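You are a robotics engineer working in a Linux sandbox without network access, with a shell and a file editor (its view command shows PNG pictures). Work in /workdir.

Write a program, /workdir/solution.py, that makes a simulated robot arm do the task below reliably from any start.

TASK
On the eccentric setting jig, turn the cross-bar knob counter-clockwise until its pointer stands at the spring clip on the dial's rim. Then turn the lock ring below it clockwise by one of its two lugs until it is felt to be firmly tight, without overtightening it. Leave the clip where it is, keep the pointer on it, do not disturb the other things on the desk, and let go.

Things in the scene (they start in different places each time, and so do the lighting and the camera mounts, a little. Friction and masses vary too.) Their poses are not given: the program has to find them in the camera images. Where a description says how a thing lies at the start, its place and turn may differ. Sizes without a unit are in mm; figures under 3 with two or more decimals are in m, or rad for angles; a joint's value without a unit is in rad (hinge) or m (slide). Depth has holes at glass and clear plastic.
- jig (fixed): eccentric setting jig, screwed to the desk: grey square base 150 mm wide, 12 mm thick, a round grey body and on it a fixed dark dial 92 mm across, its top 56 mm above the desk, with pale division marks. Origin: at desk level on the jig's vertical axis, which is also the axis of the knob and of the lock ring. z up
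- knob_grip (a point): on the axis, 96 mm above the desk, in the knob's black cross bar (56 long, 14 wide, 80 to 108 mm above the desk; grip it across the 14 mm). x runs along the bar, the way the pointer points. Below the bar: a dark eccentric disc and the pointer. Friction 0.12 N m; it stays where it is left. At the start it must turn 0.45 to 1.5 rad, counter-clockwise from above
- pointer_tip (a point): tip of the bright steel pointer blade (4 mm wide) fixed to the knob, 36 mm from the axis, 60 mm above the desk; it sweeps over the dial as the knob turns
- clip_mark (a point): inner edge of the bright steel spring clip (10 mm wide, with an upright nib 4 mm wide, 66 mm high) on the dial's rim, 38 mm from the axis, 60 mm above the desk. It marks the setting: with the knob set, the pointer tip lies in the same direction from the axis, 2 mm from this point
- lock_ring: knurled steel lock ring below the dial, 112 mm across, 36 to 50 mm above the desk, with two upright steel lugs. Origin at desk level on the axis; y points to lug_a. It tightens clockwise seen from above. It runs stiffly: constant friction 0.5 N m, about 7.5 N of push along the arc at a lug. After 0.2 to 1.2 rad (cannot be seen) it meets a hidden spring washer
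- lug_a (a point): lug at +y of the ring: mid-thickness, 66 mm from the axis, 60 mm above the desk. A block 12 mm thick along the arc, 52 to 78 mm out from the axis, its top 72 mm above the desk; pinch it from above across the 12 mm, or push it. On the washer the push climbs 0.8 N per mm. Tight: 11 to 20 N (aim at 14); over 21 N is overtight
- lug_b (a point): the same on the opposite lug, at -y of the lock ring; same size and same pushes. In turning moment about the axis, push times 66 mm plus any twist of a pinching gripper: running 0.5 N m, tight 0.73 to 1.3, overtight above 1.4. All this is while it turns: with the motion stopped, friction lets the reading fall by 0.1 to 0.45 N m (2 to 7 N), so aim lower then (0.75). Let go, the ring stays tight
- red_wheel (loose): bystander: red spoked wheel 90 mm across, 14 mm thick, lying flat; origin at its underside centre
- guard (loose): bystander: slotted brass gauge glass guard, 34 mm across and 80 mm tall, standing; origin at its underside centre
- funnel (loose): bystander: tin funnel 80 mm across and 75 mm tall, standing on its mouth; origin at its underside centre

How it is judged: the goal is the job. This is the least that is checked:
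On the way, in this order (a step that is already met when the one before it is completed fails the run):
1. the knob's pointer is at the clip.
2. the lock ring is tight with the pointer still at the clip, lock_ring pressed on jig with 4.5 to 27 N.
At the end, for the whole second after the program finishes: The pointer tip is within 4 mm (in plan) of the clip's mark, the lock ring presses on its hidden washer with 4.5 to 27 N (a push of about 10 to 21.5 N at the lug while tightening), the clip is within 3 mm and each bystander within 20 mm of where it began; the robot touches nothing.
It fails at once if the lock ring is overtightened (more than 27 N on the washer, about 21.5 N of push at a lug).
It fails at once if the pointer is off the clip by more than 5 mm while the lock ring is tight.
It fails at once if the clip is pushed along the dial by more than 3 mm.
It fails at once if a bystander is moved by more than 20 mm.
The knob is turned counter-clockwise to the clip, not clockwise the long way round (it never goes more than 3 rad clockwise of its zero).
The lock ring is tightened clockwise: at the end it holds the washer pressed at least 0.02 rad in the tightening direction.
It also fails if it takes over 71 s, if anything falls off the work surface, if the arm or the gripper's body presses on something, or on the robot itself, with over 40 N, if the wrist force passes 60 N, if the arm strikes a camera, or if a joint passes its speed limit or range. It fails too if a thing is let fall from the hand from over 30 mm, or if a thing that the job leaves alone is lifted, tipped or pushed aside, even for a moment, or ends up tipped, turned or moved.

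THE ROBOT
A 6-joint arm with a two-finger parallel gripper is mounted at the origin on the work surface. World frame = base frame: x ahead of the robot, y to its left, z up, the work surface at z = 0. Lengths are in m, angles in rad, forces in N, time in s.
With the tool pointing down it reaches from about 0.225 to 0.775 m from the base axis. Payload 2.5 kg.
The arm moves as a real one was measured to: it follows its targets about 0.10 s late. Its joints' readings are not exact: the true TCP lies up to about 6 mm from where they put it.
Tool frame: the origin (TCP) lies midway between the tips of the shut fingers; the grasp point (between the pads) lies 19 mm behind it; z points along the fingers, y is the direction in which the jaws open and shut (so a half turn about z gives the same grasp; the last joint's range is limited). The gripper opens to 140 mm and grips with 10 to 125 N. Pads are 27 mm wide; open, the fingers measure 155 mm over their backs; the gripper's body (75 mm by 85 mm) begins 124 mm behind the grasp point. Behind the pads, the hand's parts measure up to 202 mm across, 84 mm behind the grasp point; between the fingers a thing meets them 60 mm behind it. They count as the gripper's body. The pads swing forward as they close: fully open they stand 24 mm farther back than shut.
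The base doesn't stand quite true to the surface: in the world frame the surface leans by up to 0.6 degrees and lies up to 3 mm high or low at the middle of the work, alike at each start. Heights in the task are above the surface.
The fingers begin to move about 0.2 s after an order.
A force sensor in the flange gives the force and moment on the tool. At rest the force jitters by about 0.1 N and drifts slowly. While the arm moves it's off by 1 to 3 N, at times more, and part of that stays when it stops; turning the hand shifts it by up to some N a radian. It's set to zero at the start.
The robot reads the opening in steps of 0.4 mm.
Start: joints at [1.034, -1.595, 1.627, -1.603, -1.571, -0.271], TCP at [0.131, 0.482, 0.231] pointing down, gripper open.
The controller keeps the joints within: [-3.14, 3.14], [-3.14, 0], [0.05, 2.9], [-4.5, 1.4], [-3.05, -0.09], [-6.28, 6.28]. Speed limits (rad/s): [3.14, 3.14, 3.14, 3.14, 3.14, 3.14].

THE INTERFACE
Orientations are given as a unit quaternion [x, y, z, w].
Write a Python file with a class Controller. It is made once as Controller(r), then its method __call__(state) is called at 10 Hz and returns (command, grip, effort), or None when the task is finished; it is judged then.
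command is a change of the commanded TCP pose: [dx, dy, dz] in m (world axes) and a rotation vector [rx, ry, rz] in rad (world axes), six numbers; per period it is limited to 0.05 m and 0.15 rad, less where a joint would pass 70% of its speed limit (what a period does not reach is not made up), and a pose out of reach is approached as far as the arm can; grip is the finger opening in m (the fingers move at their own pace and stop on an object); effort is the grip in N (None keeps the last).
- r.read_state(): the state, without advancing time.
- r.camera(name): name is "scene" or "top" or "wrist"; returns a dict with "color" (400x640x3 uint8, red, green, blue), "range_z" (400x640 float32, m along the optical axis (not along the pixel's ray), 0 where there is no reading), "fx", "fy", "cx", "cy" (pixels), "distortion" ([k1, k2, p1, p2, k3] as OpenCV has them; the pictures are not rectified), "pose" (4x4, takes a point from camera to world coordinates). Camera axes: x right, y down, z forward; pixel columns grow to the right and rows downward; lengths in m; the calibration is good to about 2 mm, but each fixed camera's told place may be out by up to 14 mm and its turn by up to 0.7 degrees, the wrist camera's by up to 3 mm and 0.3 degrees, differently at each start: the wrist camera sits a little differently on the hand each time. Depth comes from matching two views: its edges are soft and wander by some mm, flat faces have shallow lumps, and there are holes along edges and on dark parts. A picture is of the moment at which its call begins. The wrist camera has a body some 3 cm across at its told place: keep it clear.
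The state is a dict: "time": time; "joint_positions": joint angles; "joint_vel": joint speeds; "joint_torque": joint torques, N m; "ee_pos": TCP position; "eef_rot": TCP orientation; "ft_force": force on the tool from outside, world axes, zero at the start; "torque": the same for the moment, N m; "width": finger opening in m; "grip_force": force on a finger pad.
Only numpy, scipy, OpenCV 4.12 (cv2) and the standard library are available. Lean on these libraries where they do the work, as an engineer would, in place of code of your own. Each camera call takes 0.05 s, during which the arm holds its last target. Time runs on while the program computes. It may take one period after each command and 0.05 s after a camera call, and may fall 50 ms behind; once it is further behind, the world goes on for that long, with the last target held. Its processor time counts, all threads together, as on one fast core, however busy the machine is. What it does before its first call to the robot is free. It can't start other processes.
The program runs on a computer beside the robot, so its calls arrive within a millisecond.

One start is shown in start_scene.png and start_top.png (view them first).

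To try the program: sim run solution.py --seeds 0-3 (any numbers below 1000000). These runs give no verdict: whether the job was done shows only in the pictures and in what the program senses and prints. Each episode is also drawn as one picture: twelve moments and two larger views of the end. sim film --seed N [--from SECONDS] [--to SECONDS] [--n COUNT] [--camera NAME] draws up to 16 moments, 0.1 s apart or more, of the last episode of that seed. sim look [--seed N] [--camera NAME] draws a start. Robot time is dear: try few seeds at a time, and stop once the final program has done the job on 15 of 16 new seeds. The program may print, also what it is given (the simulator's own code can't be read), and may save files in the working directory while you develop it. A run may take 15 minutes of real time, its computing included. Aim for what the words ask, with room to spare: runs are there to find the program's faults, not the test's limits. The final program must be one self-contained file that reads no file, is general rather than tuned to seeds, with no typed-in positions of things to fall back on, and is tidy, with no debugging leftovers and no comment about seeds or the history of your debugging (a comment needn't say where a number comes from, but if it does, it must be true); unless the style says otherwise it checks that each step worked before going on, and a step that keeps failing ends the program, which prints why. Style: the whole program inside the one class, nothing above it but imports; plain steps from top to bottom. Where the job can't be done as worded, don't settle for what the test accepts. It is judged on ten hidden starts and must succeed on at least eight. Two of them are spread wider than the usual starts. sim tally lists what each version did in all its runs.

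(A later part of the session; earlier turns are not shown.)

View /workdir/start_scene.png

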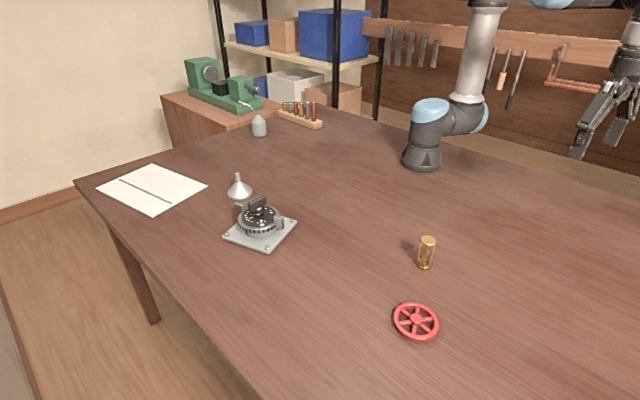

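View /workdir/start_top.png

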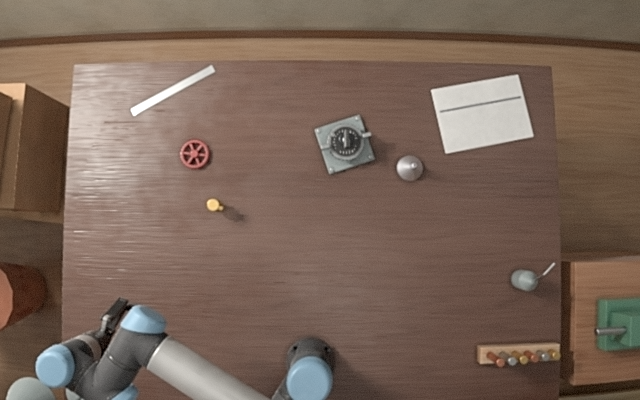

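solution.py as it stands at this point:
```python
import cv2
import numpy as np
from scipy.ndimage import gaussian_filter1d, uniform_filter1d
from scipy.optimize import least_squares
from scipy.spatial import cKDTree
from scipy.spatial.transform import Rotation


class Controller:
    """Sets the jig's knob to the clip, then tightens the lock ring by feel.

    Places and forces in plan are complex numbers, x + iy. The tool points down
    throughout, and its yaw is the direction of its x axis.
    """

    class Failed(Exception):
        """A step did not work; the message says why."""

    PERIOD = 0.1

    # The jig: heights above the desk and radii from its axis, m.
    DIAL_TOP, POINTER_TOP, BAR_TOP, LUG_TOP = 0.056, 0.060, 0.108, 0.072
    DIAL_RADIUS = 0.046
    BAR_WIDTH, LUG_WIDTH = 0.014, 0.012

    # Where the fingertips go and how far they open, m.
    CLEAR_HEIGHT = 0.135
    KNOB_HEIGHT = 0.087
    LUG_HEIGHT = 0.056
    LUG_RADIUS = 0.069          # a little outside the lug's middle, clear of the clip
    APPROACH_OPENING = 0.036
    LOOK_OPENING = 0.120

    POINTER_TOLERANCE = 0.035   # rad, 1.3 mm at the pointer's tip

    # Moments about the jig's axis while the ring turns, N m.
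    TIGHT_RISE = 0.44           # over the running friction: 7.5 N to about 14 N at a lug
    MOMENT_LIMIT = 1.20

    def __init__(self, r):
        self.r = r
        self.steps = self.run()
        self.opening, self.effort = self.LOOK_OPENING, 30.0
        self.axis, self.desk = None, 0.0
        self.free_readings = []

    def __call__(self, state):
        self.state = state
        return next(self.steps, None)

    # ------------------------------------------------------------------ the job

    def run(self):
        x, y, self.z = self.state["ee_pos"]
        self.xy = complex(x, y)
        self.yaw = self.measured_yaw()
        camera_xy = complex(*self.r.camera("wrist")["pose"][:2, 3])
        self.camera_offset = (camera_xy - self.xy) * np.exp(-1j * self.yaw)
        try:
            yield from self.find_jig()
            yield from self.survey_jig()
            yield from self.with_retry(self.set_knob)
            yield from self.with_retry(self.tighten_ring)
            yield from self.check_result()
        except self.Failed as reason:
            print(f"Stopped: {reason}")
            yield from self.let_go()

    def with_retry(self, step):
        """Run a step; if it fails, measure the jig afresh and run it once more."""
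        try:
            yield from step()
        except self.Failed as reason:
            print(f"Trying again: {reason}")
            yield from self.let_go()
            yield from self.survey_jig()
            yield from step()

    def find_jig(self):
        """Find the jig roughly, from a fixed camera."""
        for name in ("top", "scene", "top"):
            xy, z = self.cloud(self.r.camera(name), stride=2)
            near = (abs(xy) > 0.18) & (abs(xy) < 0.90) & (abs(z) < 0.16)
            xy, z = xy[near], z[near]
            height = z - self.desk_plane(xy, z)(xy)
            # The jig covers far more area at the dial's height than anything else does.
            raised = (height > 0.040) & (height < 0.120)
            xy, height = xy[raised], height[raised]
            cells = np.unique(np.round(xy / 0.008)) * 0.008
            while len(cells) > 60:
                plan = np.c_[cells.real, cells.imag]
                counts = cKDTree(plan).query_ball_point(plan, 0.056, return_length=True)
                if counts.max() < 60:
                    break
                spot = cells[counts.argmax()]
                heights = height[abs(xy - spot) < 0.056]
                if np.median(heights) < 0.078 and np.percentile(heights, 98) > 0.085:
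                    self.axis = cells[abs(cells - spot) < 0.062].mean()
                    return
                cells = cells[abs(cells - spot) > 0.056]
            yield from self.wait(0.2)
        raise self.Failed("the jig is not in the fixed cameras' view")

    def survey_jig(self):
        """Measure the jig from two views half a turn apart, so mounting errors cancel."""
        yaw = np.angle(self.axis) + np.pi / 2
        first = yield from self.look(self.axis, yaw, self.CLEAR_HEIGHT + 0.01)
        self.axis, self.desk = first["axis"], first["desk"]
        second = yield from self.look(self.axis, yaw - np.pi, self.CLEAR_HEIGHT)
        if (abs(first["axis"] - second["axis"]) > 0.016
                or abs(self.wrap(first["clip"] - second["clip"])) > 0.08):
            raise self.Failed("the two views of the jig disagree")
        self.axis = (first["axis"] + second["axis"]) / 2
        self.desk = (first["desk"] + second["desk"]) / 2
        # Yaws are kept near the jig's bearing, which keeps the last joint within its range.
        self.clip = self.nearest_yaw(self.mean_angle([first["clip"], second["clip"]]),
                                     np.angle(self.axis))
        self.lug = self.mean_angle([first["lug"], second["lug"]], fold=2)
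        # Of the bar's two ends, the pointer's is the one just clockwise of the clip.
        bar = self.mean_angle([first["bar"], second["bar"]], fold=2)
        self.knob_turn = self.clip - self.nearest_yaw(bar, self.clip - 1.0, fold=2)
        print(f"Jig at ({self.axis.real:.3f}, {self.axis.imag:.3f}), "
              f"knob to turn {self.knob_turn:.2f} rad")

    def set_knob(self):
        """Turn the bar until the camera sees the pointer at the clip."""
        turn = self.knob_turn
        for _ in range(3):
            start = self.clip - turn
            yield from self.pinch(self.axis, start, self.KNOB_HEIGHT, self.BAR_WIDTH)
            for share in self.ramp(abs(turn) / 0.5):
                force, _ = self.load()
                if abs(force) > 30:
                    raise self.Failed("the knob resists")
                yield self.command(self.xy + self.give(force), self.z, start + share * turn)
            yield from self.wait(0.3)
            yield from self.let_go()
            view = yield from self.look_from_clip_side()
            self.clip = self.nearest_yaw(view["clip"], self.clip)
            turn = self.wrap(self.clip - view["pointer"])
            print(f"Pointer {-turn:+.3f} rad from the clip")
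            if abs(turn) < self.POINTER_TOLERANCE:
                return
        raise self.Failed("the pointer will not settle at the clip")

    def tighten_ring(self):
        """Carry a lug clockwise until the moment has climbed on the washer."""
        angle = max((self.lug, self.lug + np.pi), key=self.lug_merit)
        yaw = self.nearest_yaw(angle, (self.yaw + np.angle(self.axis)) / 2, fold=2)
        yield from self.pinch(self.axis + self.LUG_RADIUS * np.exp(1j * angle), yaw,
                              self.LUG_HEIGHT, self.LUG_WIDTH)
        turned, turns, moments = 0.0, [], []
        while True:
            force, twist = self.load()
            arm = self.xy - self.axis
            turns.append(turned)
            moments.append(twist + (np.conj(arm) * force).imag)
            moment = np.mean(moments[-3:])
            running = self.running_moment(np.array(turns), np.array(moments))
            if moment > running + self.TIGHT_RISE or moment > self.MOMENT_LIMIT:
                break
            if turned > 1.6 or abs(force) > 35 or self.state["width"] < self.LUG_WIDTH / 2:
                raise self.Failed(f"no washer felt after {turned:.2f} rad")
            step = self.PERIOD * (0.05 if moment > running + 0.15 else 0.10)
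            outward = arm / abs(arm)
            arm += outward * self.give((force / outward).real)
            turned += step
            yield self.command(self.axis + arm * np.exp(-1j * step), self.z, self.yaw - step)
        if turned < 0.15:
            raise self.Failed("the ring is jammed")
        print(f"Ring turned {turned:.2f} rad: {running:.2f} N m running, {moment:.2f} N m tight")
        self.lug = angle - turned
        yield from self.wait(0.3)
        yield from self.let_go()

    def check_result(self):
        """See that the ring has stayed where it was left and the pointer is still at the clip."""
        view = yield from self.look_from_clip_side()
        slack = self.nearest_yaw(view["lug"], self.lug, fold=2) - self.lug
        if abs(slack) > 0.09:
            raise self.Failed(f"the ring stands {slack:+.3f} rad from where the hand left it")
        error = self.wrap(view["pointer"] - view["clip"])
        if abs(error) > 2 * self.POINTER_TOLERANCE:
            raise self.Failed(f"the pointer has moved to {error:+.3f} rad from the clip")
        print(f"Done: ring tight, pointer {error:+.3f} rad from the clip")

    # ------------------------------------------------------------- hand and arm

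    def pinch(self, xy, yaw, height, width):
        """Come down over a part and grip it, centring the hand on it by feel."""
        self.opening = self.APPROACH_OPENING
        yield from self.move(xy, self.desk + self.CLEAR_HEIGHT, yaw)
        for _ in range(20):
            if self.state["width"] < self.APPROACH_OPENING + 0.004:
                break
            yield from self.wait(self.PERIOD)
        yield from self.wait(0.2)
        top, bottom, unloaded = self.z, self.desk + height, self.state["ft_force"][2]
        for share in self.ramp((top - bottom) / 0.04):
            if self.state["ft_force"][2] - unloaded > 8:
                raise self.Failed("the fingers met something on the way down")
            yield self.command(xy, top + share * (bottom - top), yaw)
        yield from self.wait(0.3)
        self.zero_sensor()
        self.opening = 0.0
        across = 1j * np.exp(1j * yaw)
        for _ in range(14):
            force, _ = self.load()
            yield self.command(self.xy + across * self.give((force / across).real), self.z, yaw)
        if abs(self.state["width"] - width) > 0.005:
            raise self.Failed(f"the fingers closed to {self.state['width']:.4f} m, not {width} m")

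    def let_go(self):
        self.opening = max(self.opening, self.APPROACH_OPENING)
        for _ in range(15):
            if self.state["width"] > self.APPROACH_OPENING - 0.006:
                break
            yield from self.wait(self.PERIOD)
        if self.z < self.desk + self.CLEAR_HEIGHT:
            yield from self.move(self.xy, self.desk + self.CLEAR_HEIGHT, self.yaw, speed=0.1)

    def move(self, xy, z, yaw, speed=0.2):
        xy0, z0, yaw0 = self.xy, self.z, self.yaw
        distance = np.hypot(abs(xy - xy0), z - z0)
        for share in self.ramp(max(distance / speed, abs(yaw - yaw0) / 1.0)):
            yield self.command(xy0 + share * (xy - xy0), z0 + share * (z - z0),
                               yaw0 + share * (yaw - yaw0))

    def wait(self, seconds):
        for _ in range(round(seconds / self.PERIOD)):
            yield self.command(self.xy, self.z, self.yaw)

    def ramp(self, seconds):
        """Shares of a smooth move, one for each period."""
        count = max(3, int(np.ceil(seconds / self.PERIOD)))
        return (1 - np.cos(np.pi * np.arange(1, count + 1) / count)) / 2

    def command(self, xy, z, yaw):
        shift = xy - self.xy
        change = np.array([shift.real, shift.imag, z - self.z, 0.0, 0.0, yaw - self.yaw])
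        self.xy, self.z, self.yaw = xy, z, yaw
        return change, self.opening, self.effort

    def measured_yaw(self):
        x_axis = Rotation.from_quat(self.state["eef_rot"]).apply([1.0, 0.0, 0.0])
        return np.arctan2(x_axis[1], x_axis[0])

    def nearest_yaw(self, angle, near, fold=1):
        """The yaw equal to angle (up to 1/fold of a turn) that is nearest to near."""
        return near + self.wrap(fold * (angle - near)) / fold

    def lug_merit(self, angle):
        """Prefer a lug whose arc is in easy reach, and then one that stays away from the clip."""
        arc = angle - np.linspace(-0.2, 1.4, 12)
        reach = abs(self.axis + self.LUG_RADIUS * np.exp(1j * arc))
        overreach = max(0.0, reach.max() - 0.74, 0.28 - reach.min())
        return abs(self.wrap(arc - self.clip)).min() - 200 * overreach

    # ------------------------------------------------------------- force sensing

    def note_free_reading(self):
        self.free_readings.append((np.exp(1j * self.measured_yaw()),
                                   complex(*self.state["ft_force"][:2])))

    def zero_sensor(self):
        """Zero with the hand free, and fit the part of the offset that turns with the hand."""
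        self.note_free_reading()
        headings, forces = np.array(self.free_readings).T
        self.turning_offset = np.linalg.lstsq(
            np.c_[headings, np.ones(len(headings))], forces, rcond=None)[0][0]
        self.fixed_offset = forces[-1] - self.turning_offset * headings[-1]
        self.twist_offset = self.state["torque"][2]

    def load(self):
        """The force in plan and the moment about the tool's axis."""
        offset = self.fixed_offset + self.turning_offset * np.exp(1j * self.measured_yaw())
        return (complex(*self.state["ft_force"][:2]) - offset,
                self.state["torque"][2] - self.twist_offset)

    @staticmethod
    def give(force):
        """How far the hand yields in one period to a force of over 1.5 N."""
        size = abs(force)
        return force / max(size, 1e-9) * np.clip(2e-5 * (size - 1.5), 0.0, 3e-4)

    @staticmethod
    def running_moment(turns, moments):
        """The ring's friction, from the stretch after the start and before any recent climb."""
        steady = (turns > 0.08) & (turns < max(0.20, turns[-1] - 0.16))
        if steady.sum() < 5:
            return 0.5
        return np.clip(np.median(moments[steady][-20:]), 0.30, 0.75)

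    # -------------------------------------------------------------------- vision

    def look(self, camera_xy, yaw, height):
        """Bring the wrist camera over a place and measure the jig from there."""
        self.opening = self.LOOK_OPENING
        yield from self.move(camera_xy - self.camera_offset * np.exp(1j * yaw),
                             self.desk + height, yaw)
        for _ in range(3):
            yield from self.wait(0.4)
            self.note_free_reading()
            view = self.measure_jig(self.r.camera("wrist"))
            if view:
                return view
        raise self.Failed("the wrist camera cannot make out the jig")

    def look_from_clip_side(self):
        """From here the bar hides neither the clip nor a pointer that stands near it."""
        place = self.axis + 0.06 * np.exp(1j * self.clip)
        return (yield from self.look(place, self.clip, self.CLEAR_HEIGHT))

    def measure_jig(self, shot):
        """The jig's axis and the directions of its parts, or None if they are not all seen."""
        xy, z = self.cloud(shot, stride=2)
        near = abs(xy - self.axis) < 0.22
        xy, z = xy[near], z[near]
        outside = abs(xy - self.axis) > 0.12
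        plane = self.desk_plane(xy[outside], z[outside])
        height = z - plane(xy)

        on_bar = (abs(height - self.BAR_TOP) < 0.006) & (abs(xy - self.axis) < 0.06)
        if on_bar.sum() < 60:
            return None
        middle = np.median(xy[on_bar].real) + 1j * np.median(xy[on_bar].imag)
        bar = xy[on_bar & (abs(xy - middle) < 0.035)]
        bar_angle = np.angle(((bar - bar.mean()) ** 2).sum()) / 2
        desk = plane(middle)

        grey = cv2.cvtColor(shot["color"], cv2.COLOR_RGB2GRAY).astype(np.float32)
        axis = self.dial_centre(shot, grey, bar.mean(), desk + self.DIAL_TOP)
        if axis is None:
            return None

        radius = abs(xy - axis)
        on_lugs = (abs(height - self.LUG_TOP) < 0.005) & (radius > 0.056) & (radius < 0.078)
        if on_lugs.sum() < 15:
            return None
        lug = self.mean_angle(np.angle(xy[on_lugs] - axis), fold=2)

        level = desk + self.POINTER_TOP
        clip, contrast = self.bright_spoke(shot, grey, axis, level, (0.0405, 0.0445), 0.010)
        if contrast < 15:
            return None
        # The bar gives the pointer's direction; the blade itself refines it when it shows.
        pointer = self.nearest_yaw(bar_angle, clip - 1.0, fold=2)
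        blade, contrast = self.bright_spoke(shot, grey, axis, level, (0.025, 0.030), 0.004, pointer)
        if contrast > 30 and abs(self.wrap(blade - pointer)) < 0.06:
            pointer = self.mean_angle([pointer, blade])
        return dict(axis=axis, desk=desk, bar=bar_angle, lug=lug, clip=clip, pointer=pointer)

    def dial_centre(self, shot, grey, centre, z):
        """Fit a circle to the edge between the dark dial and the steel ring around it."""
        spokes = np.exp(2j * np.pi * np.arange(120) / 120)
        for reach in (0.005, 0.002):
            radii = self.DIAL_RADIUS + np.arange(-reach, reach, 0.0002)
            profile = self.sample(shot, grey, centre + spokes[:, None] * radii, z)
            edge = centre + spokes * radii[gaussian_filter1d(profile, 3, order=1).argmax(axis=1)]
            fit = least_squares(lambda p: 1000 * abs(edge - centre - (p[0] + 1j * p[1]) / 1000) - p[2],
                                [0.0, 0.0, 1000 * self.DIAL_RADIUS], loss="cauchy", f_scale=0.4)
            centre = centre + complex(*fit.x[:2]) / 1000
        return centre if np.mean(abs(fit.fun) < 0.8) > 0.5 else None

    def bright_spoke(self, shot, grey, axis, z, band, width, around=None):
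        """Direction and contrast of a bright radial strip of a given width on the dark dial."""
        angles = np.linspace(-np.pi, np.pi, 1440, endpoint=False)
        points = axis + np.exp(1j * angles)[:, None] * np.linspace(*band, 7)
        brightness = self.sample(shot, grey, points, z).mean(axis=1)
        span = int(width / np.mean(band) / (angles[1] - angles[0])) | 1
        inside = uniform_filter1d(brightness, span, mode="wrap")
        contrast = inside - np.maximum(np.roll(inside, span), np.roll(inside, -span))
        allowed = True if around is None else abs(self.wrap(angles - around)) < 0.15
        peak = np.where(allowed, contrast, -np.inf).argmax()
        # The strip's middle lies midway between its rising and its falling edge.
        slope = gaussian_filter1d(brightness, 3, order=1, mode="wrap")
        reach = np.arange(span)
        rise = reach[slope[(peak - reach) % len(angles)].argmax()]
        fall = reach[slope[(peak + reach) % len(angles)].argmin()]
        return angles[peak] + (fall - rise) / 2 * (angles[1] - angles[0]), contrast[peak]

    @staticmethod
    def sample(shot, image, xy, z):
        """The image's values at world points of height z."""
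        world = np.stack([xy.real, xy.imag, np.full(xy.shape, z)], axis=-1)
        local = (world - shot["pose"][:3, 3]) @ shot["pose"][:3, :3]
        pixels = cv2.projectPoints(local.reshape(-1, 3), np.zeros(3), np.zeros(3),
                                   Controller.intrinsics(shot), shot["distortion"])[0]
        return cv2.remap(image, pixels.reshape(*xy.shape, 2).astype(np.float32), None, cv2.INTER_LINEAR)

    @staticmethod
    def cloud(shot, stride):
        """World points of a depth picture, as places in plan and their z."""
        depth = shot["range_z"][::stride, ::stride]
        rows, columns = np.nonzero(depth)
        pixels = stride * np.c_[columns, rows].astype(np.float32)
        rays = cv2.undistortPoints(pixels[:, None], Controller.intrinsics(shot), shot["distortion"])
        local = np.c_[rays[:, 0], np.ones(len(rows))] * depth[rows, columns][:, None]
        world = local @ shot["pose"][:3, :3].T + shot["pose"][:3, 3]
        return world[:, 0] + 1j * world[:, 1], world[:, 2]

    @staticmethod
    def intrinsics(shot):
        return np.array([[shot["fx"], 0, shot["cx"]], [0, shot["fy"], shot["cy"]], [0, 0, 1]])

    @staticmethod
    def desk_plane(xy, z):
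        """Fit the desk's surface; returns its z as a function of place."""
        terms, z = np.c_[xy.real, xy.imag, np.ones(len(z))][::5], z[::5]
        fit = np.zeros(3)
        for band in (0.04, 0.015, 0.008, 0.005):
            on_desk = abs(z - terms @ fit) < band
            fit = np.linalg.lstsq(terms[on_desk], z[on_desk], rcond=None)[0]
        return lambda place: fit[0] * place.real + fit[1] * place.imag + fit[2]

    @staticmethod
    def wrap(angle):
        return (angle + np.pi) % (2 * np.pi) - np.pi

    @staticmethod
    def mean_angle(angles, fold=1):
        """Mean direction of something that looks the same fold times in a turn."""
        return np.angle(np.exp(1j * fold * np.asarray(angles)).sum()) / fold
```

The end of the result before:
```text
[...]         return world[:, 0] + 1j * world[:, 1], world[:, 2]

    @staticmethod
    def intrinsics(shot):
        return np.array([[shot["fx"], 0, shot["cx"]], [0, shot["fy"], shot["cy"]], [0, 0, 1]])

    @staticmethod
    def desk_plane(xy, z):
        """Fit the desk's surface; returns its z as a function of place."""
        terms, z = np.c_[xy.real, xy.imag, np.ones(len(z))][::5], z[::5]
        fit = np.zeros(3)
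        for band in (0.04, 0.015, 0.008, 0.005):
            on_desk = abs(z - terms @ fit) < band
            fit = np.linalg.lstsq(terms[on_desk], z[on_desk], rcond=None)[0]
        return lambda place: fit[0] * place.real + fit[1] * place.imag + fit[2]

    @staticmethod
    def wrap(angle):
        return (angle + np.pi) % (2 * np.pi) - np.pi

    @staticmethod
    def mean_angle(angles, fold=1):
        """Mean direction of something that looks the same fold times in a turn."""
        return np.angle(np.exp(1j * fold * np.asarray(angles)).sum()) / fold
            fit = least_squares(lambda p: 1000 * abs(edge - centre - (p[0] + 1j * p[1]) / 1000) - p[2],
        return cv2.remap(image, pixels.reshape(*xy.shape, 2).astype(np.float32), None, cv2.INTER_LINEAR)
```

```bash
cd /workdir; python3 - <<'E'
s=open('solution.py').read()
def rep(a,b):
    global s
    assert s.count(a)==1,a
    s=s.replace(a,b)
rep('''            fit = least_squares(lambda p: 1000 * abs(edge - centre - (p[0] + 1j * p[1]) / 1000) - p[2],
''','''            edge_mm = 1000 * (edge - centre)
            fit = least_squares(lambda p: abs(edge_mm - complex(p[0], p[1])) - p[2],
''')
rep('''    @staticmethod
    def sample(shot,''','''    def sample(self, shot,''')
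rep('''    @staticmethod
    def cloud(shot,''','''    def cloud(self, shot,''')
s=s.replace('Controller.intrinsics','self.intrinsics')
rep('''        return cv2.remap(image, pixels.reshape(*xy.shape, 2).astype(np.float32), None, cv2.INTER_LINEAR)''',
'''        pixels = pixels.reshape(*xy.shape, 2).astype(np.float32)
        return cv2.remap(image, pixels, None, cv2.INTER_LINEAR)''')
rep('''            if turned > 1.6 or abs(force) > 35 or self.state["width"] < self.LUG_WIDTH / 2:
''','''            if abs(force) > 35 or self.state["width"] < self.LUG_WIDTH / 2:
                raise self.Failed("the grip on the lug has gone wrong")
            if turned > 1.6:
''')
rep('''        yield from self.let_go()

    def with_retry''','''        yield from self.let_go()

    def with_retry''') if False else None
open('solution.py','w').write(s)
E
cat > off2.py <<'E'
import pickle,glob,numpy as np
src=open('solution.py').read()
src=src.replace("        if on_bar.sum() < 60:","        S['bar']=on_bar.sum()\n        if on_bar.sum() < 60:").replace("        if on_lugs.sum() < 15:","        S['lug']=on_lugs.sum()\n        if on_lugs.sum() < 15:").replace("        if contrast < 15:","        S['clip']=contrast\n        if contrast < 15:").replace("        return centre if","        S['dial']=np.mean(abs(fit.fun) < 0.8)\n        return centre if")
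S={}; exec(src); rows=[]; dev=[]
for f in sorted(glob.glob('data/run*')):
    for shot,m,a in pickle.load(open(f,'rb'))['views']:
        c=Controller(None); c.axis=a; m0=c.measure_jig(shot); rows.append(list(S.values()))
        for g in(.45,1.5):
            c.axis=m0['axis']+.025*np.exp(1j*np.random.rand()*6.3)
            m1=c.measure_jig(dict(shot,color=np.clip(shot['color']*g,0,255).astype('u1')))
            dev.append([abs(m1['axis']-m0['axis'])*1000,abs(m1['clip']-m0['clip'])] if m1 else [99,9])
print(list(S),np.min(rows,0),np.median(rows,0),np.max(dev,0),len(rows))
E
python3 off2.py; sim run solution.py --seeds 100-107
```

```text
['bar', 'dial', 'lug', 'clip'] [174.           0.70833333  84.          81.10574341] [193.          0.875      97.        106.5573349] [0.24199122 0.00654498] 27
seed 100: ran (31.4 s)
  peaks (forces smoothed over 0.04 s; joint_speed as a share of its limit): {'wrist_N': 8.22, 'joint_speed': 0.54}
  printed:
    Jig at (0.614, -0.078), knob to turn 0.72 rad
    Pointer +0.005 rad from the clip
    Ring turned 0.65 rad: 0.52 N m running, 0.98 N m tight
    Done: ring tight, pointer +0.008 rad from the clip
seed 101: ran (35.4 s)
  peaks (forces smoothed over 0.04 s; joint_speed as a share of its limit): {'wrist_N': 7.29, 'joint_speed': 0.52}
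  printed:
    Jig at (0.531, -0.010), knob to turn 0.59 rad
    Pointer +0.010 rad from the clip
    Ring turned 0.98 rad: 0.41 N m running, 0.87 N m tight
    Done: ring tight, pointer +0.009 rad from the clip
seed 102: ran (33.9 s)
  peaks (forces smoothed over 0.04 s; joint_speed as a share of its limit): {'wrist_N': 6.66, 'joint_speed': 0.51}
  printed:
    Jig at (0.539, 0.133), knob to turn 0.57 rad
    Pointer +0.003 rad from the clip
    Ring turned 0.91 rad: 0.53 N m running, 0.98 N m tight
    Done: ring tight, pointer +0.007 rad from the clip
seed 103: ran (37.2 s)
  peaks (forces smoothed over 0.04 s; joint_speed as a share of its limit): {'wrist_N': 6.79, 'joint_speed': 0.51}
  printed:
    Jig at (0.571, -0.094), knob to turn 0.82 rad
    Pointer +0.001 rad from the clip
    Ring turned 1.11 rad: 0.45 N m running, 0.90 N m tight
    Done: ring tight, pointer -0.000 rad from the clip
seed 104: ran (35.4 s)
  peaks (forces smoothed over 0.04 s; joint_speed as a share of its limit): {'wrist_N': 8.29, 'joint_speed': 0.52}
  printed:
    Jig at (0.535, 0.088), knob to turn 1.01 rad
    Pointer +0.013 rad from the clip
    Ring turned 1.05 rad: 0.53 N m running, 0.97 N m tight
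    Done: ring tight, pointer +0.012 rad from the clip
seed 105: ran (35.9 s)
  peaks (forces smoothed over 0.04 s; joint_speed as a share of its limit): {'wrist_N': 7.4, 'joint_speed': 0.53}
  printed:
    Jig at (0.611, 0.126), knob to turn 0.82 rad
    Pointer +0.018 rad from the clip
    Ring turned 1.09 rad: 0.40 N m running, 0.84 N m tight
    Done: ring tight, pointer +0.011 rad from the clip
seed 106: ran (31.0 s)
  peaks (forces smoothed over 0.04 s; joint_speed as a share of its limit): {'wrist_N': 6.63, 'joint_speed': 0.54}
  printed:
    Jig at (0.569, 0.025), knob to turn 0.88 rad
    Pointer +0.008 rad from the clip
    Ring turned 0.58 rad: 0.59 N m running, 1.03 N m tight
    Done: ring tight, pointer -0.001 rad from the clip
seed 107: ran (33.8 s)
  peaks (forces smoothed over 0.04 s; joint_speed as a share of its limit): {'wrist_N': 7.89, 'joint_speed': 0.55}
  printed:
    Jig at (0.480, -0.014), knob to turn 1.33 rad
    Pointer +0.017 rad from the clip
    Ring turned 0.81 rad: 0.47 N m running, 0.92 N m tight
    Done: ring tight, pointer +0.007 rad from the clip
seed 100 drawn, picture: /workdir/pics/film_19_100.png
seed 101 drawn, picture: /workdir/pics/film_19_101.png
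seed 102 drawn, picture: /workdir/pics/film_19_102.png
seed 103 drawn, picture: /workdir/pics/film_19_103.png
seed 104 drawn, picture: /workdir/pics/film_19_104.png
seed 105 drawn, picture: /workdir/pics/film_19_105.png
seed 106 drawn, picture: /workdir/pics/film_19_106.png
seed 107 drawn, picture: /workdir/pics/film_19_107.png
8 run
```

```bash
cd /workdir; sim run solution.py --seeds 108-115; python3 - <<'E'
import cv2,glob,numpy as np
a=[];b=[]
for s in range(100,116):
    im=cv2.imread(glob.glob(f'pics/film_*_{s}.png')[0]); 
    w=cv2.resize(im[790:970,210:390],(400,400),interpolation=cv2.INTER_CUBIC); cv2.putText(w,str(s),(5,20),0,.7,(0,255,255),2); a.append(w)
    b.append(np.hstack([im[:225,:300],im[450:675,900:]]))
cv2.imwrite('m.png',np.vstack([np.hstack(a[i:i+4]) for i in range(0,16,4)]))
b+= [b[0]*0]*2
cv2.imwrite('m2.png',np.vstack([np.hstack(b[i:i+3]) for i in range(0,18,3)]))
E
sim tally
```

View /workdir/m.png

View /workdir/m2.png

```text
seed 108: ran (35.3 s)
  peaks (forces smoothed over 0.04 s; joint_speed as a share of its limit): {'wrist_N': 6.72, 'joint_speed': 0.53}
  printed:
    Jig at (0.662, -0.007), knob to turn 1.06 rad
    Pointer +0.013 rad from the clip
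    Ring turned 0.95 rad: 0.52 N m running, 0.97 N m tight
    Done: ring tight, pointer +0.014 rad from the clip
seed 109: ran (33.2 s)
  peaks (forces smoothed over 0.04 s; joint_speed as a share of its limit): {'wrist_N': 7.38, 'joint_speed': 0.53}
  printed:
    Jig at (0.485, 0.071), knob to turn 1.16 rad
    Pointer -0.005 rad from the clip
    Ring turned 0.81 rad: 0.47 N m running, 0.91 N m tight
    Done: ring tight, pointer -0.008 rad from the clip
seed 110: ran (34.0 s)
  peaks (forces smoothed over 0.04 s; joint_speed as a share of its limit): {'wrist_N': 8.2, 'joint_speed': 0.52}
  printed:
    Jig at (0.525, -0.102), knob to turn 1.20 rad
    Pointer +0.018 rad from the clip
    Ring turned 0.77 rad: 0.48 N m running, 0.93 N m tight
    Done: ring tight, pointer +0.012 rad from the clip
seed 111: ran (38.0 s)
  peaks (forces smoothed over 0.04 s; joint_speed as a share of its limit): {'wrist_N': 6.28, 'joint_speed': 0.52}
  printed:
    Jig at (0.622, -0.141), knob to turn 1.00 rad
    Pointer +0.009 rad from the clip
    Ring turned 1.12 rad: 0.51 N m running, 0.95 N m tight
    Done: ring tight, pointer +0.014 rad from the clip
seed 112: ran (37.8 s)
  peaks (forces smoothed over 0.04 s; joint_speed as a share of its limit): {'wrist_N': 12.04, 'joint_speed': 0.56}
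  printed:
    Jig at (0.568, 0.086), knob to turn 1.19 rad
    Pointer +0.021 rad from the clip
    Ring turned 1.26 rad: 0.58 N m running, 1.02 N m tight
    Done: ring tight, pointer +0.019 rad from the clip
seed 113: ran (36.8 s)
  peaks (forces smoothed over 0.04 s; joint_speed as a share of its limit): {'wrist_N': 7.25, 'joint_speed': 0.52}
  printed:
    Jig at (0.577, -0.149), knob to turn 1.34 rad
    Pointer -0.006 rad from the clip
    Ring turned 1.00 rad: 0.48 N m running, 0.93 N m tight
    Done: ring tight, pointer -0.007 rad from the clip
seed 114: ran (32.6 s)
  peaks (forces smoothed over 0.04 s; joint_speed as a share of its limit): {'wrist_N': 6.21, 'joint_speed': 0.52}
  printed:
    Jig at (0.629, -0.106), knob to turn 0.57 rad
    Pointer +0.015 rad from the clip
    Ring turned 0.66 rad: 0.58 N m running, 1.02 N m tight
    Done: ring tight, pointer +0.013 rad from the clip
seed 115: ran (33.0 s)
  peaks (forces smoothed over 0.04 s; joint_speed as a share of its limit): {'wrist_N': 7.69, 'joint_speed': 0.54}
  printed:
    Jig at (0.513, 0.028), knob to turn 1.10 rad
    Pointer +0.019 rad from the clip
    Ring turned 0.78 rad: 0.53 N m running, 0.97 N m tight
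    Done: ring tight, pointer +0.012 rad from the clip
seed 108 drawn, picture: /workdir/pics/film_27_108.png
seed 109 drawn, picture: /workdir/pics/film_27_109.png
seed 110 drawn, picture: /workdir/pics/film_27_110.png
seed 111 drawn, picture: /workdir/pics/film_27_111.png
seed 112 drawn, picture: /workdir/pics/film_27_112.png
seed 113 drawn, picture: /workdir/pics/film_27_113.png
seed 114 drawn, picture: /workdir/pics/film_27_114.png
seed 115 drawn, picture: /workdir/pics/film_27_115.png
8 run
version 1, p0.py: 2 runs, on seeds 0-1; peak wrist force 0 N, highest fall 0 mm, largest shift of a thing to be left alone 0 mm
version 2, p1.py: 3 runs, on seeds 0-2; peak wrist force 2 N, highest fall 0 mm, largest shift of a thing to be left alone 0 mm
version 3, dev.py: 1 runs, on seeds 0; peak wrist force 7 N, highest fall 0 mm, largest shift of a thing to be left alone 0 mm
version 4, dev.py: 4 runs, on seeds 1-4; peak wrist force 8 N, highest fall 0 mm, largest shift of a thing to be left alone 0 mm
version 5, fault.py: 1 runs, on seeds 5; peak wrist force 6 N, highest fall 0 mm, largest shift of a thing to be left alone 0 mm
version 6, solution.py as it stands: 16 runs, on seeds 100-115; peak wrist force 12 N, highest fall 0 mm, largest shift of a thing to be left alone 0 mm
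```

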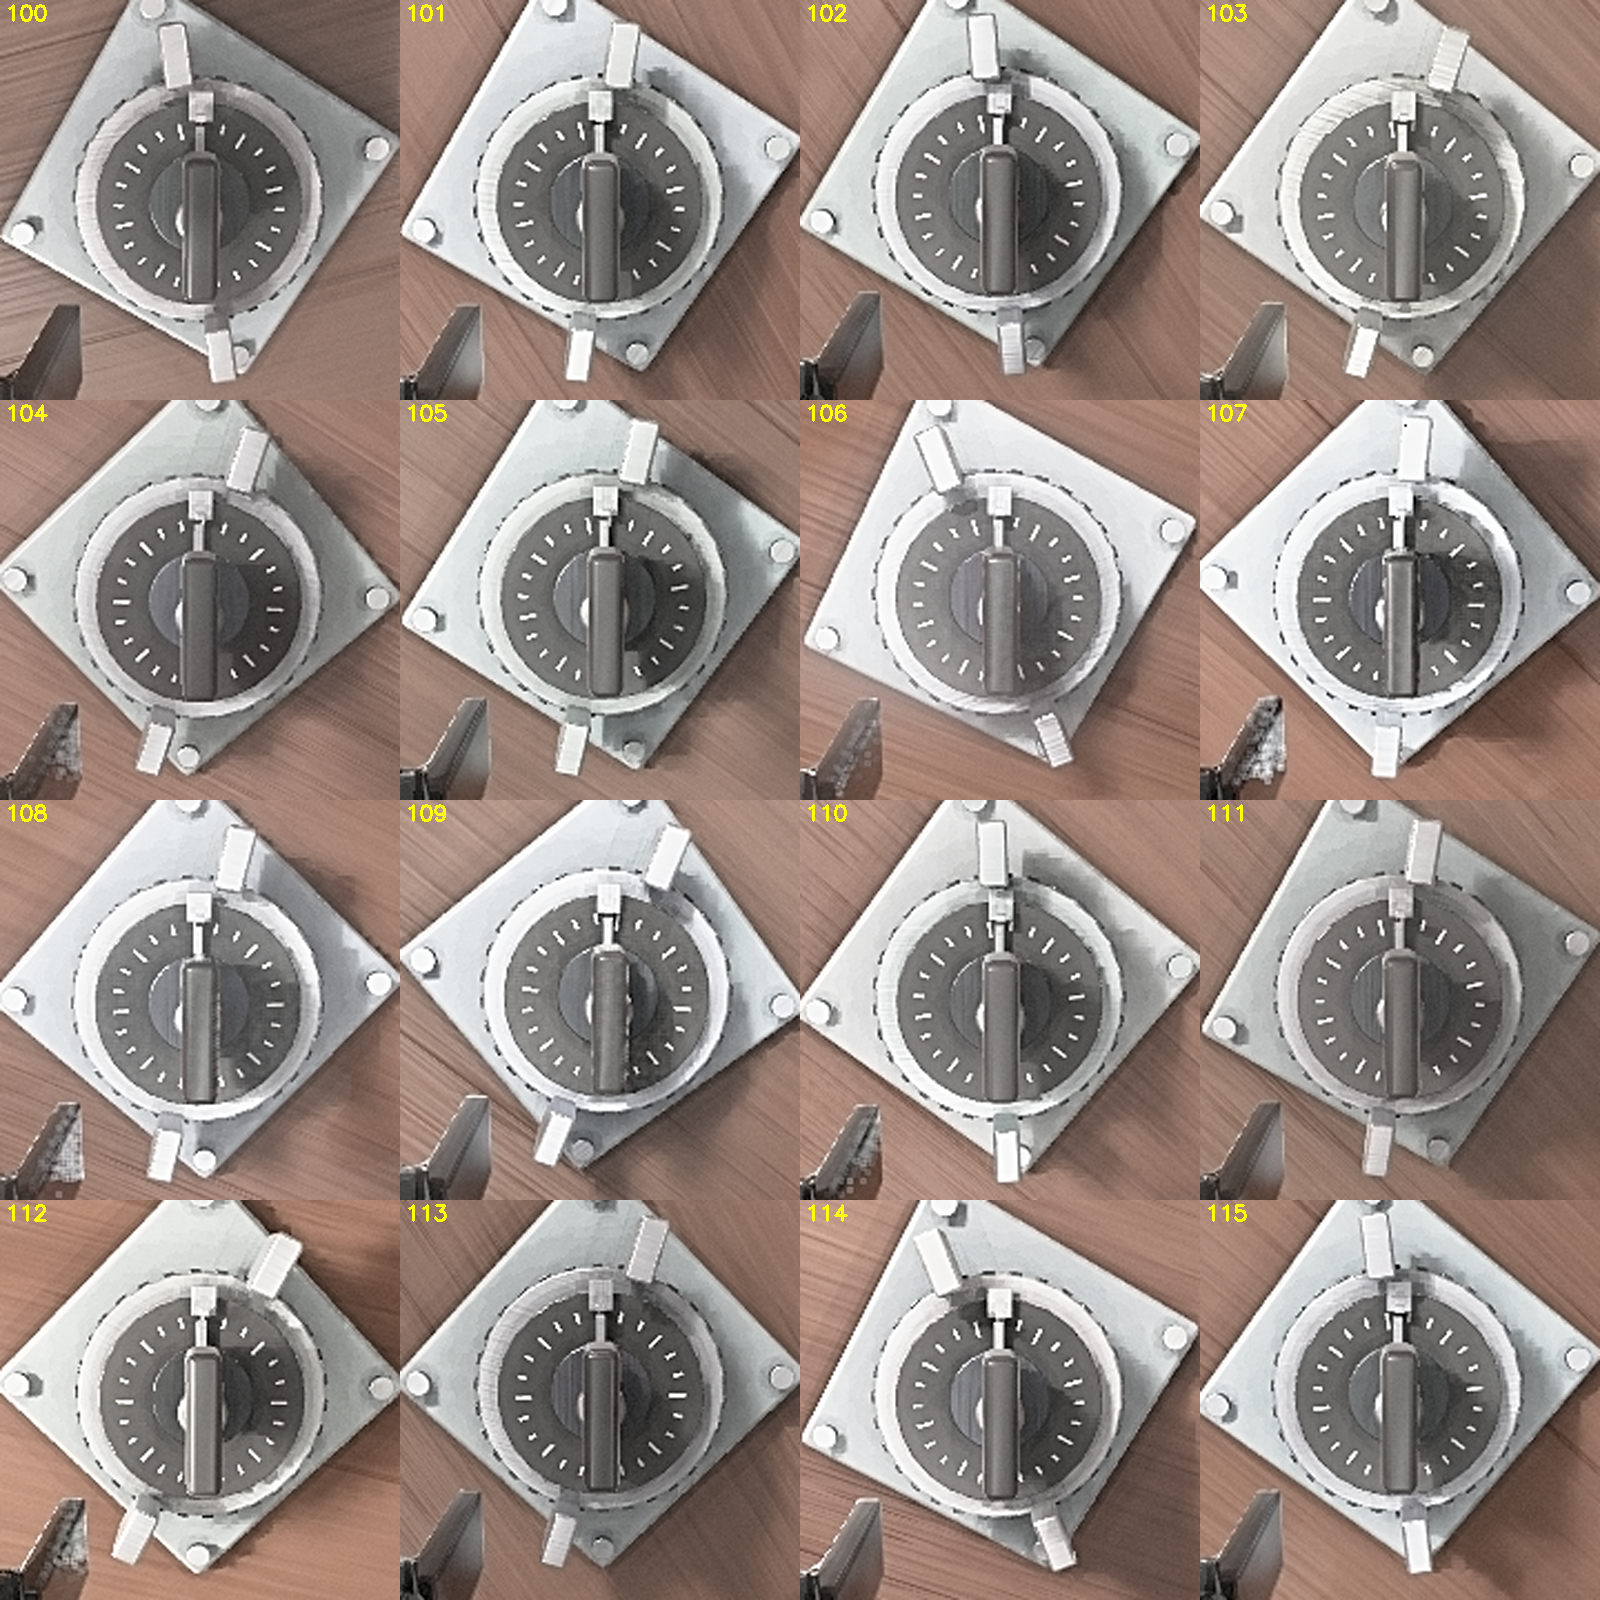

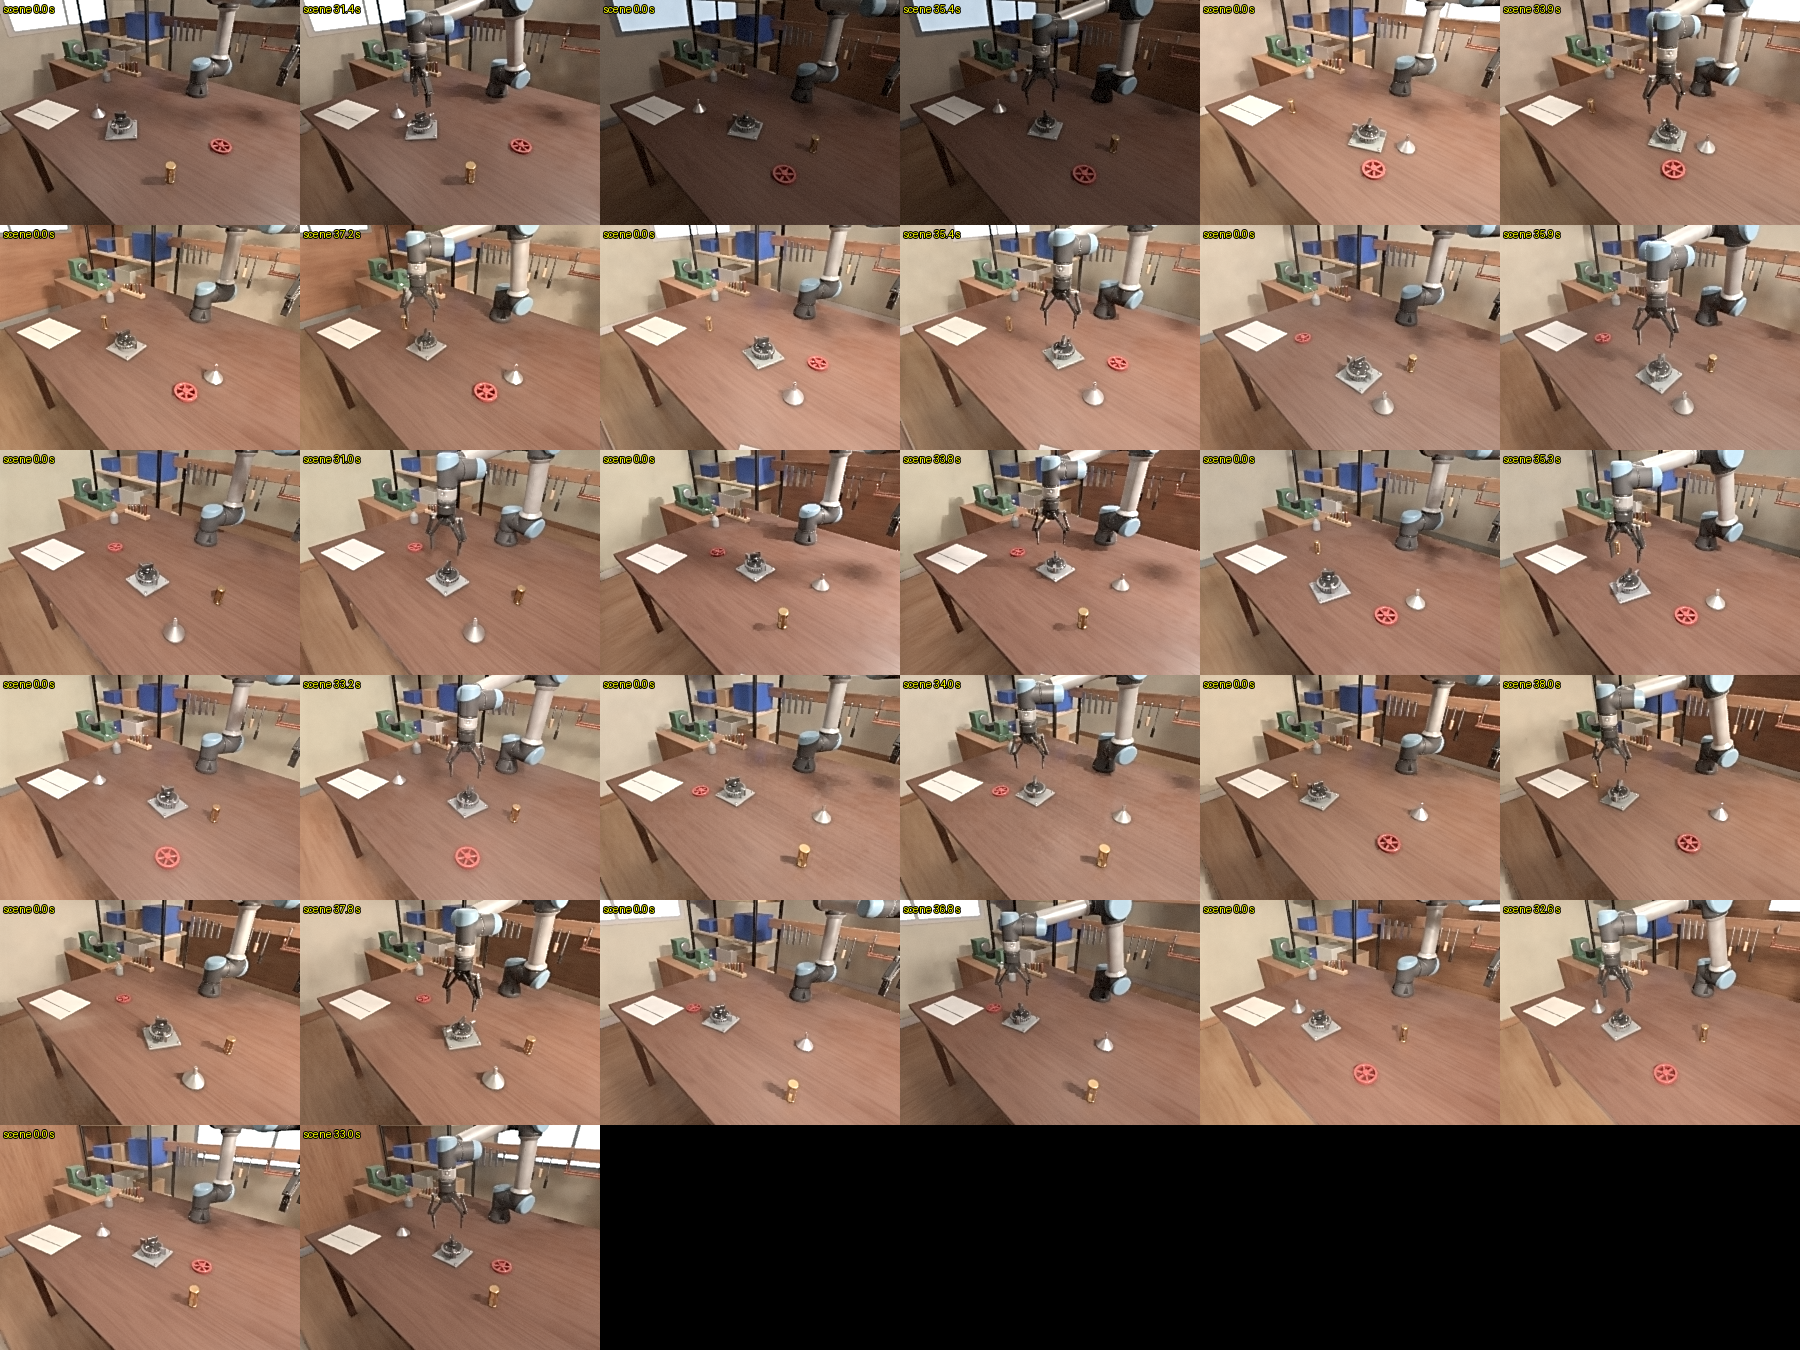

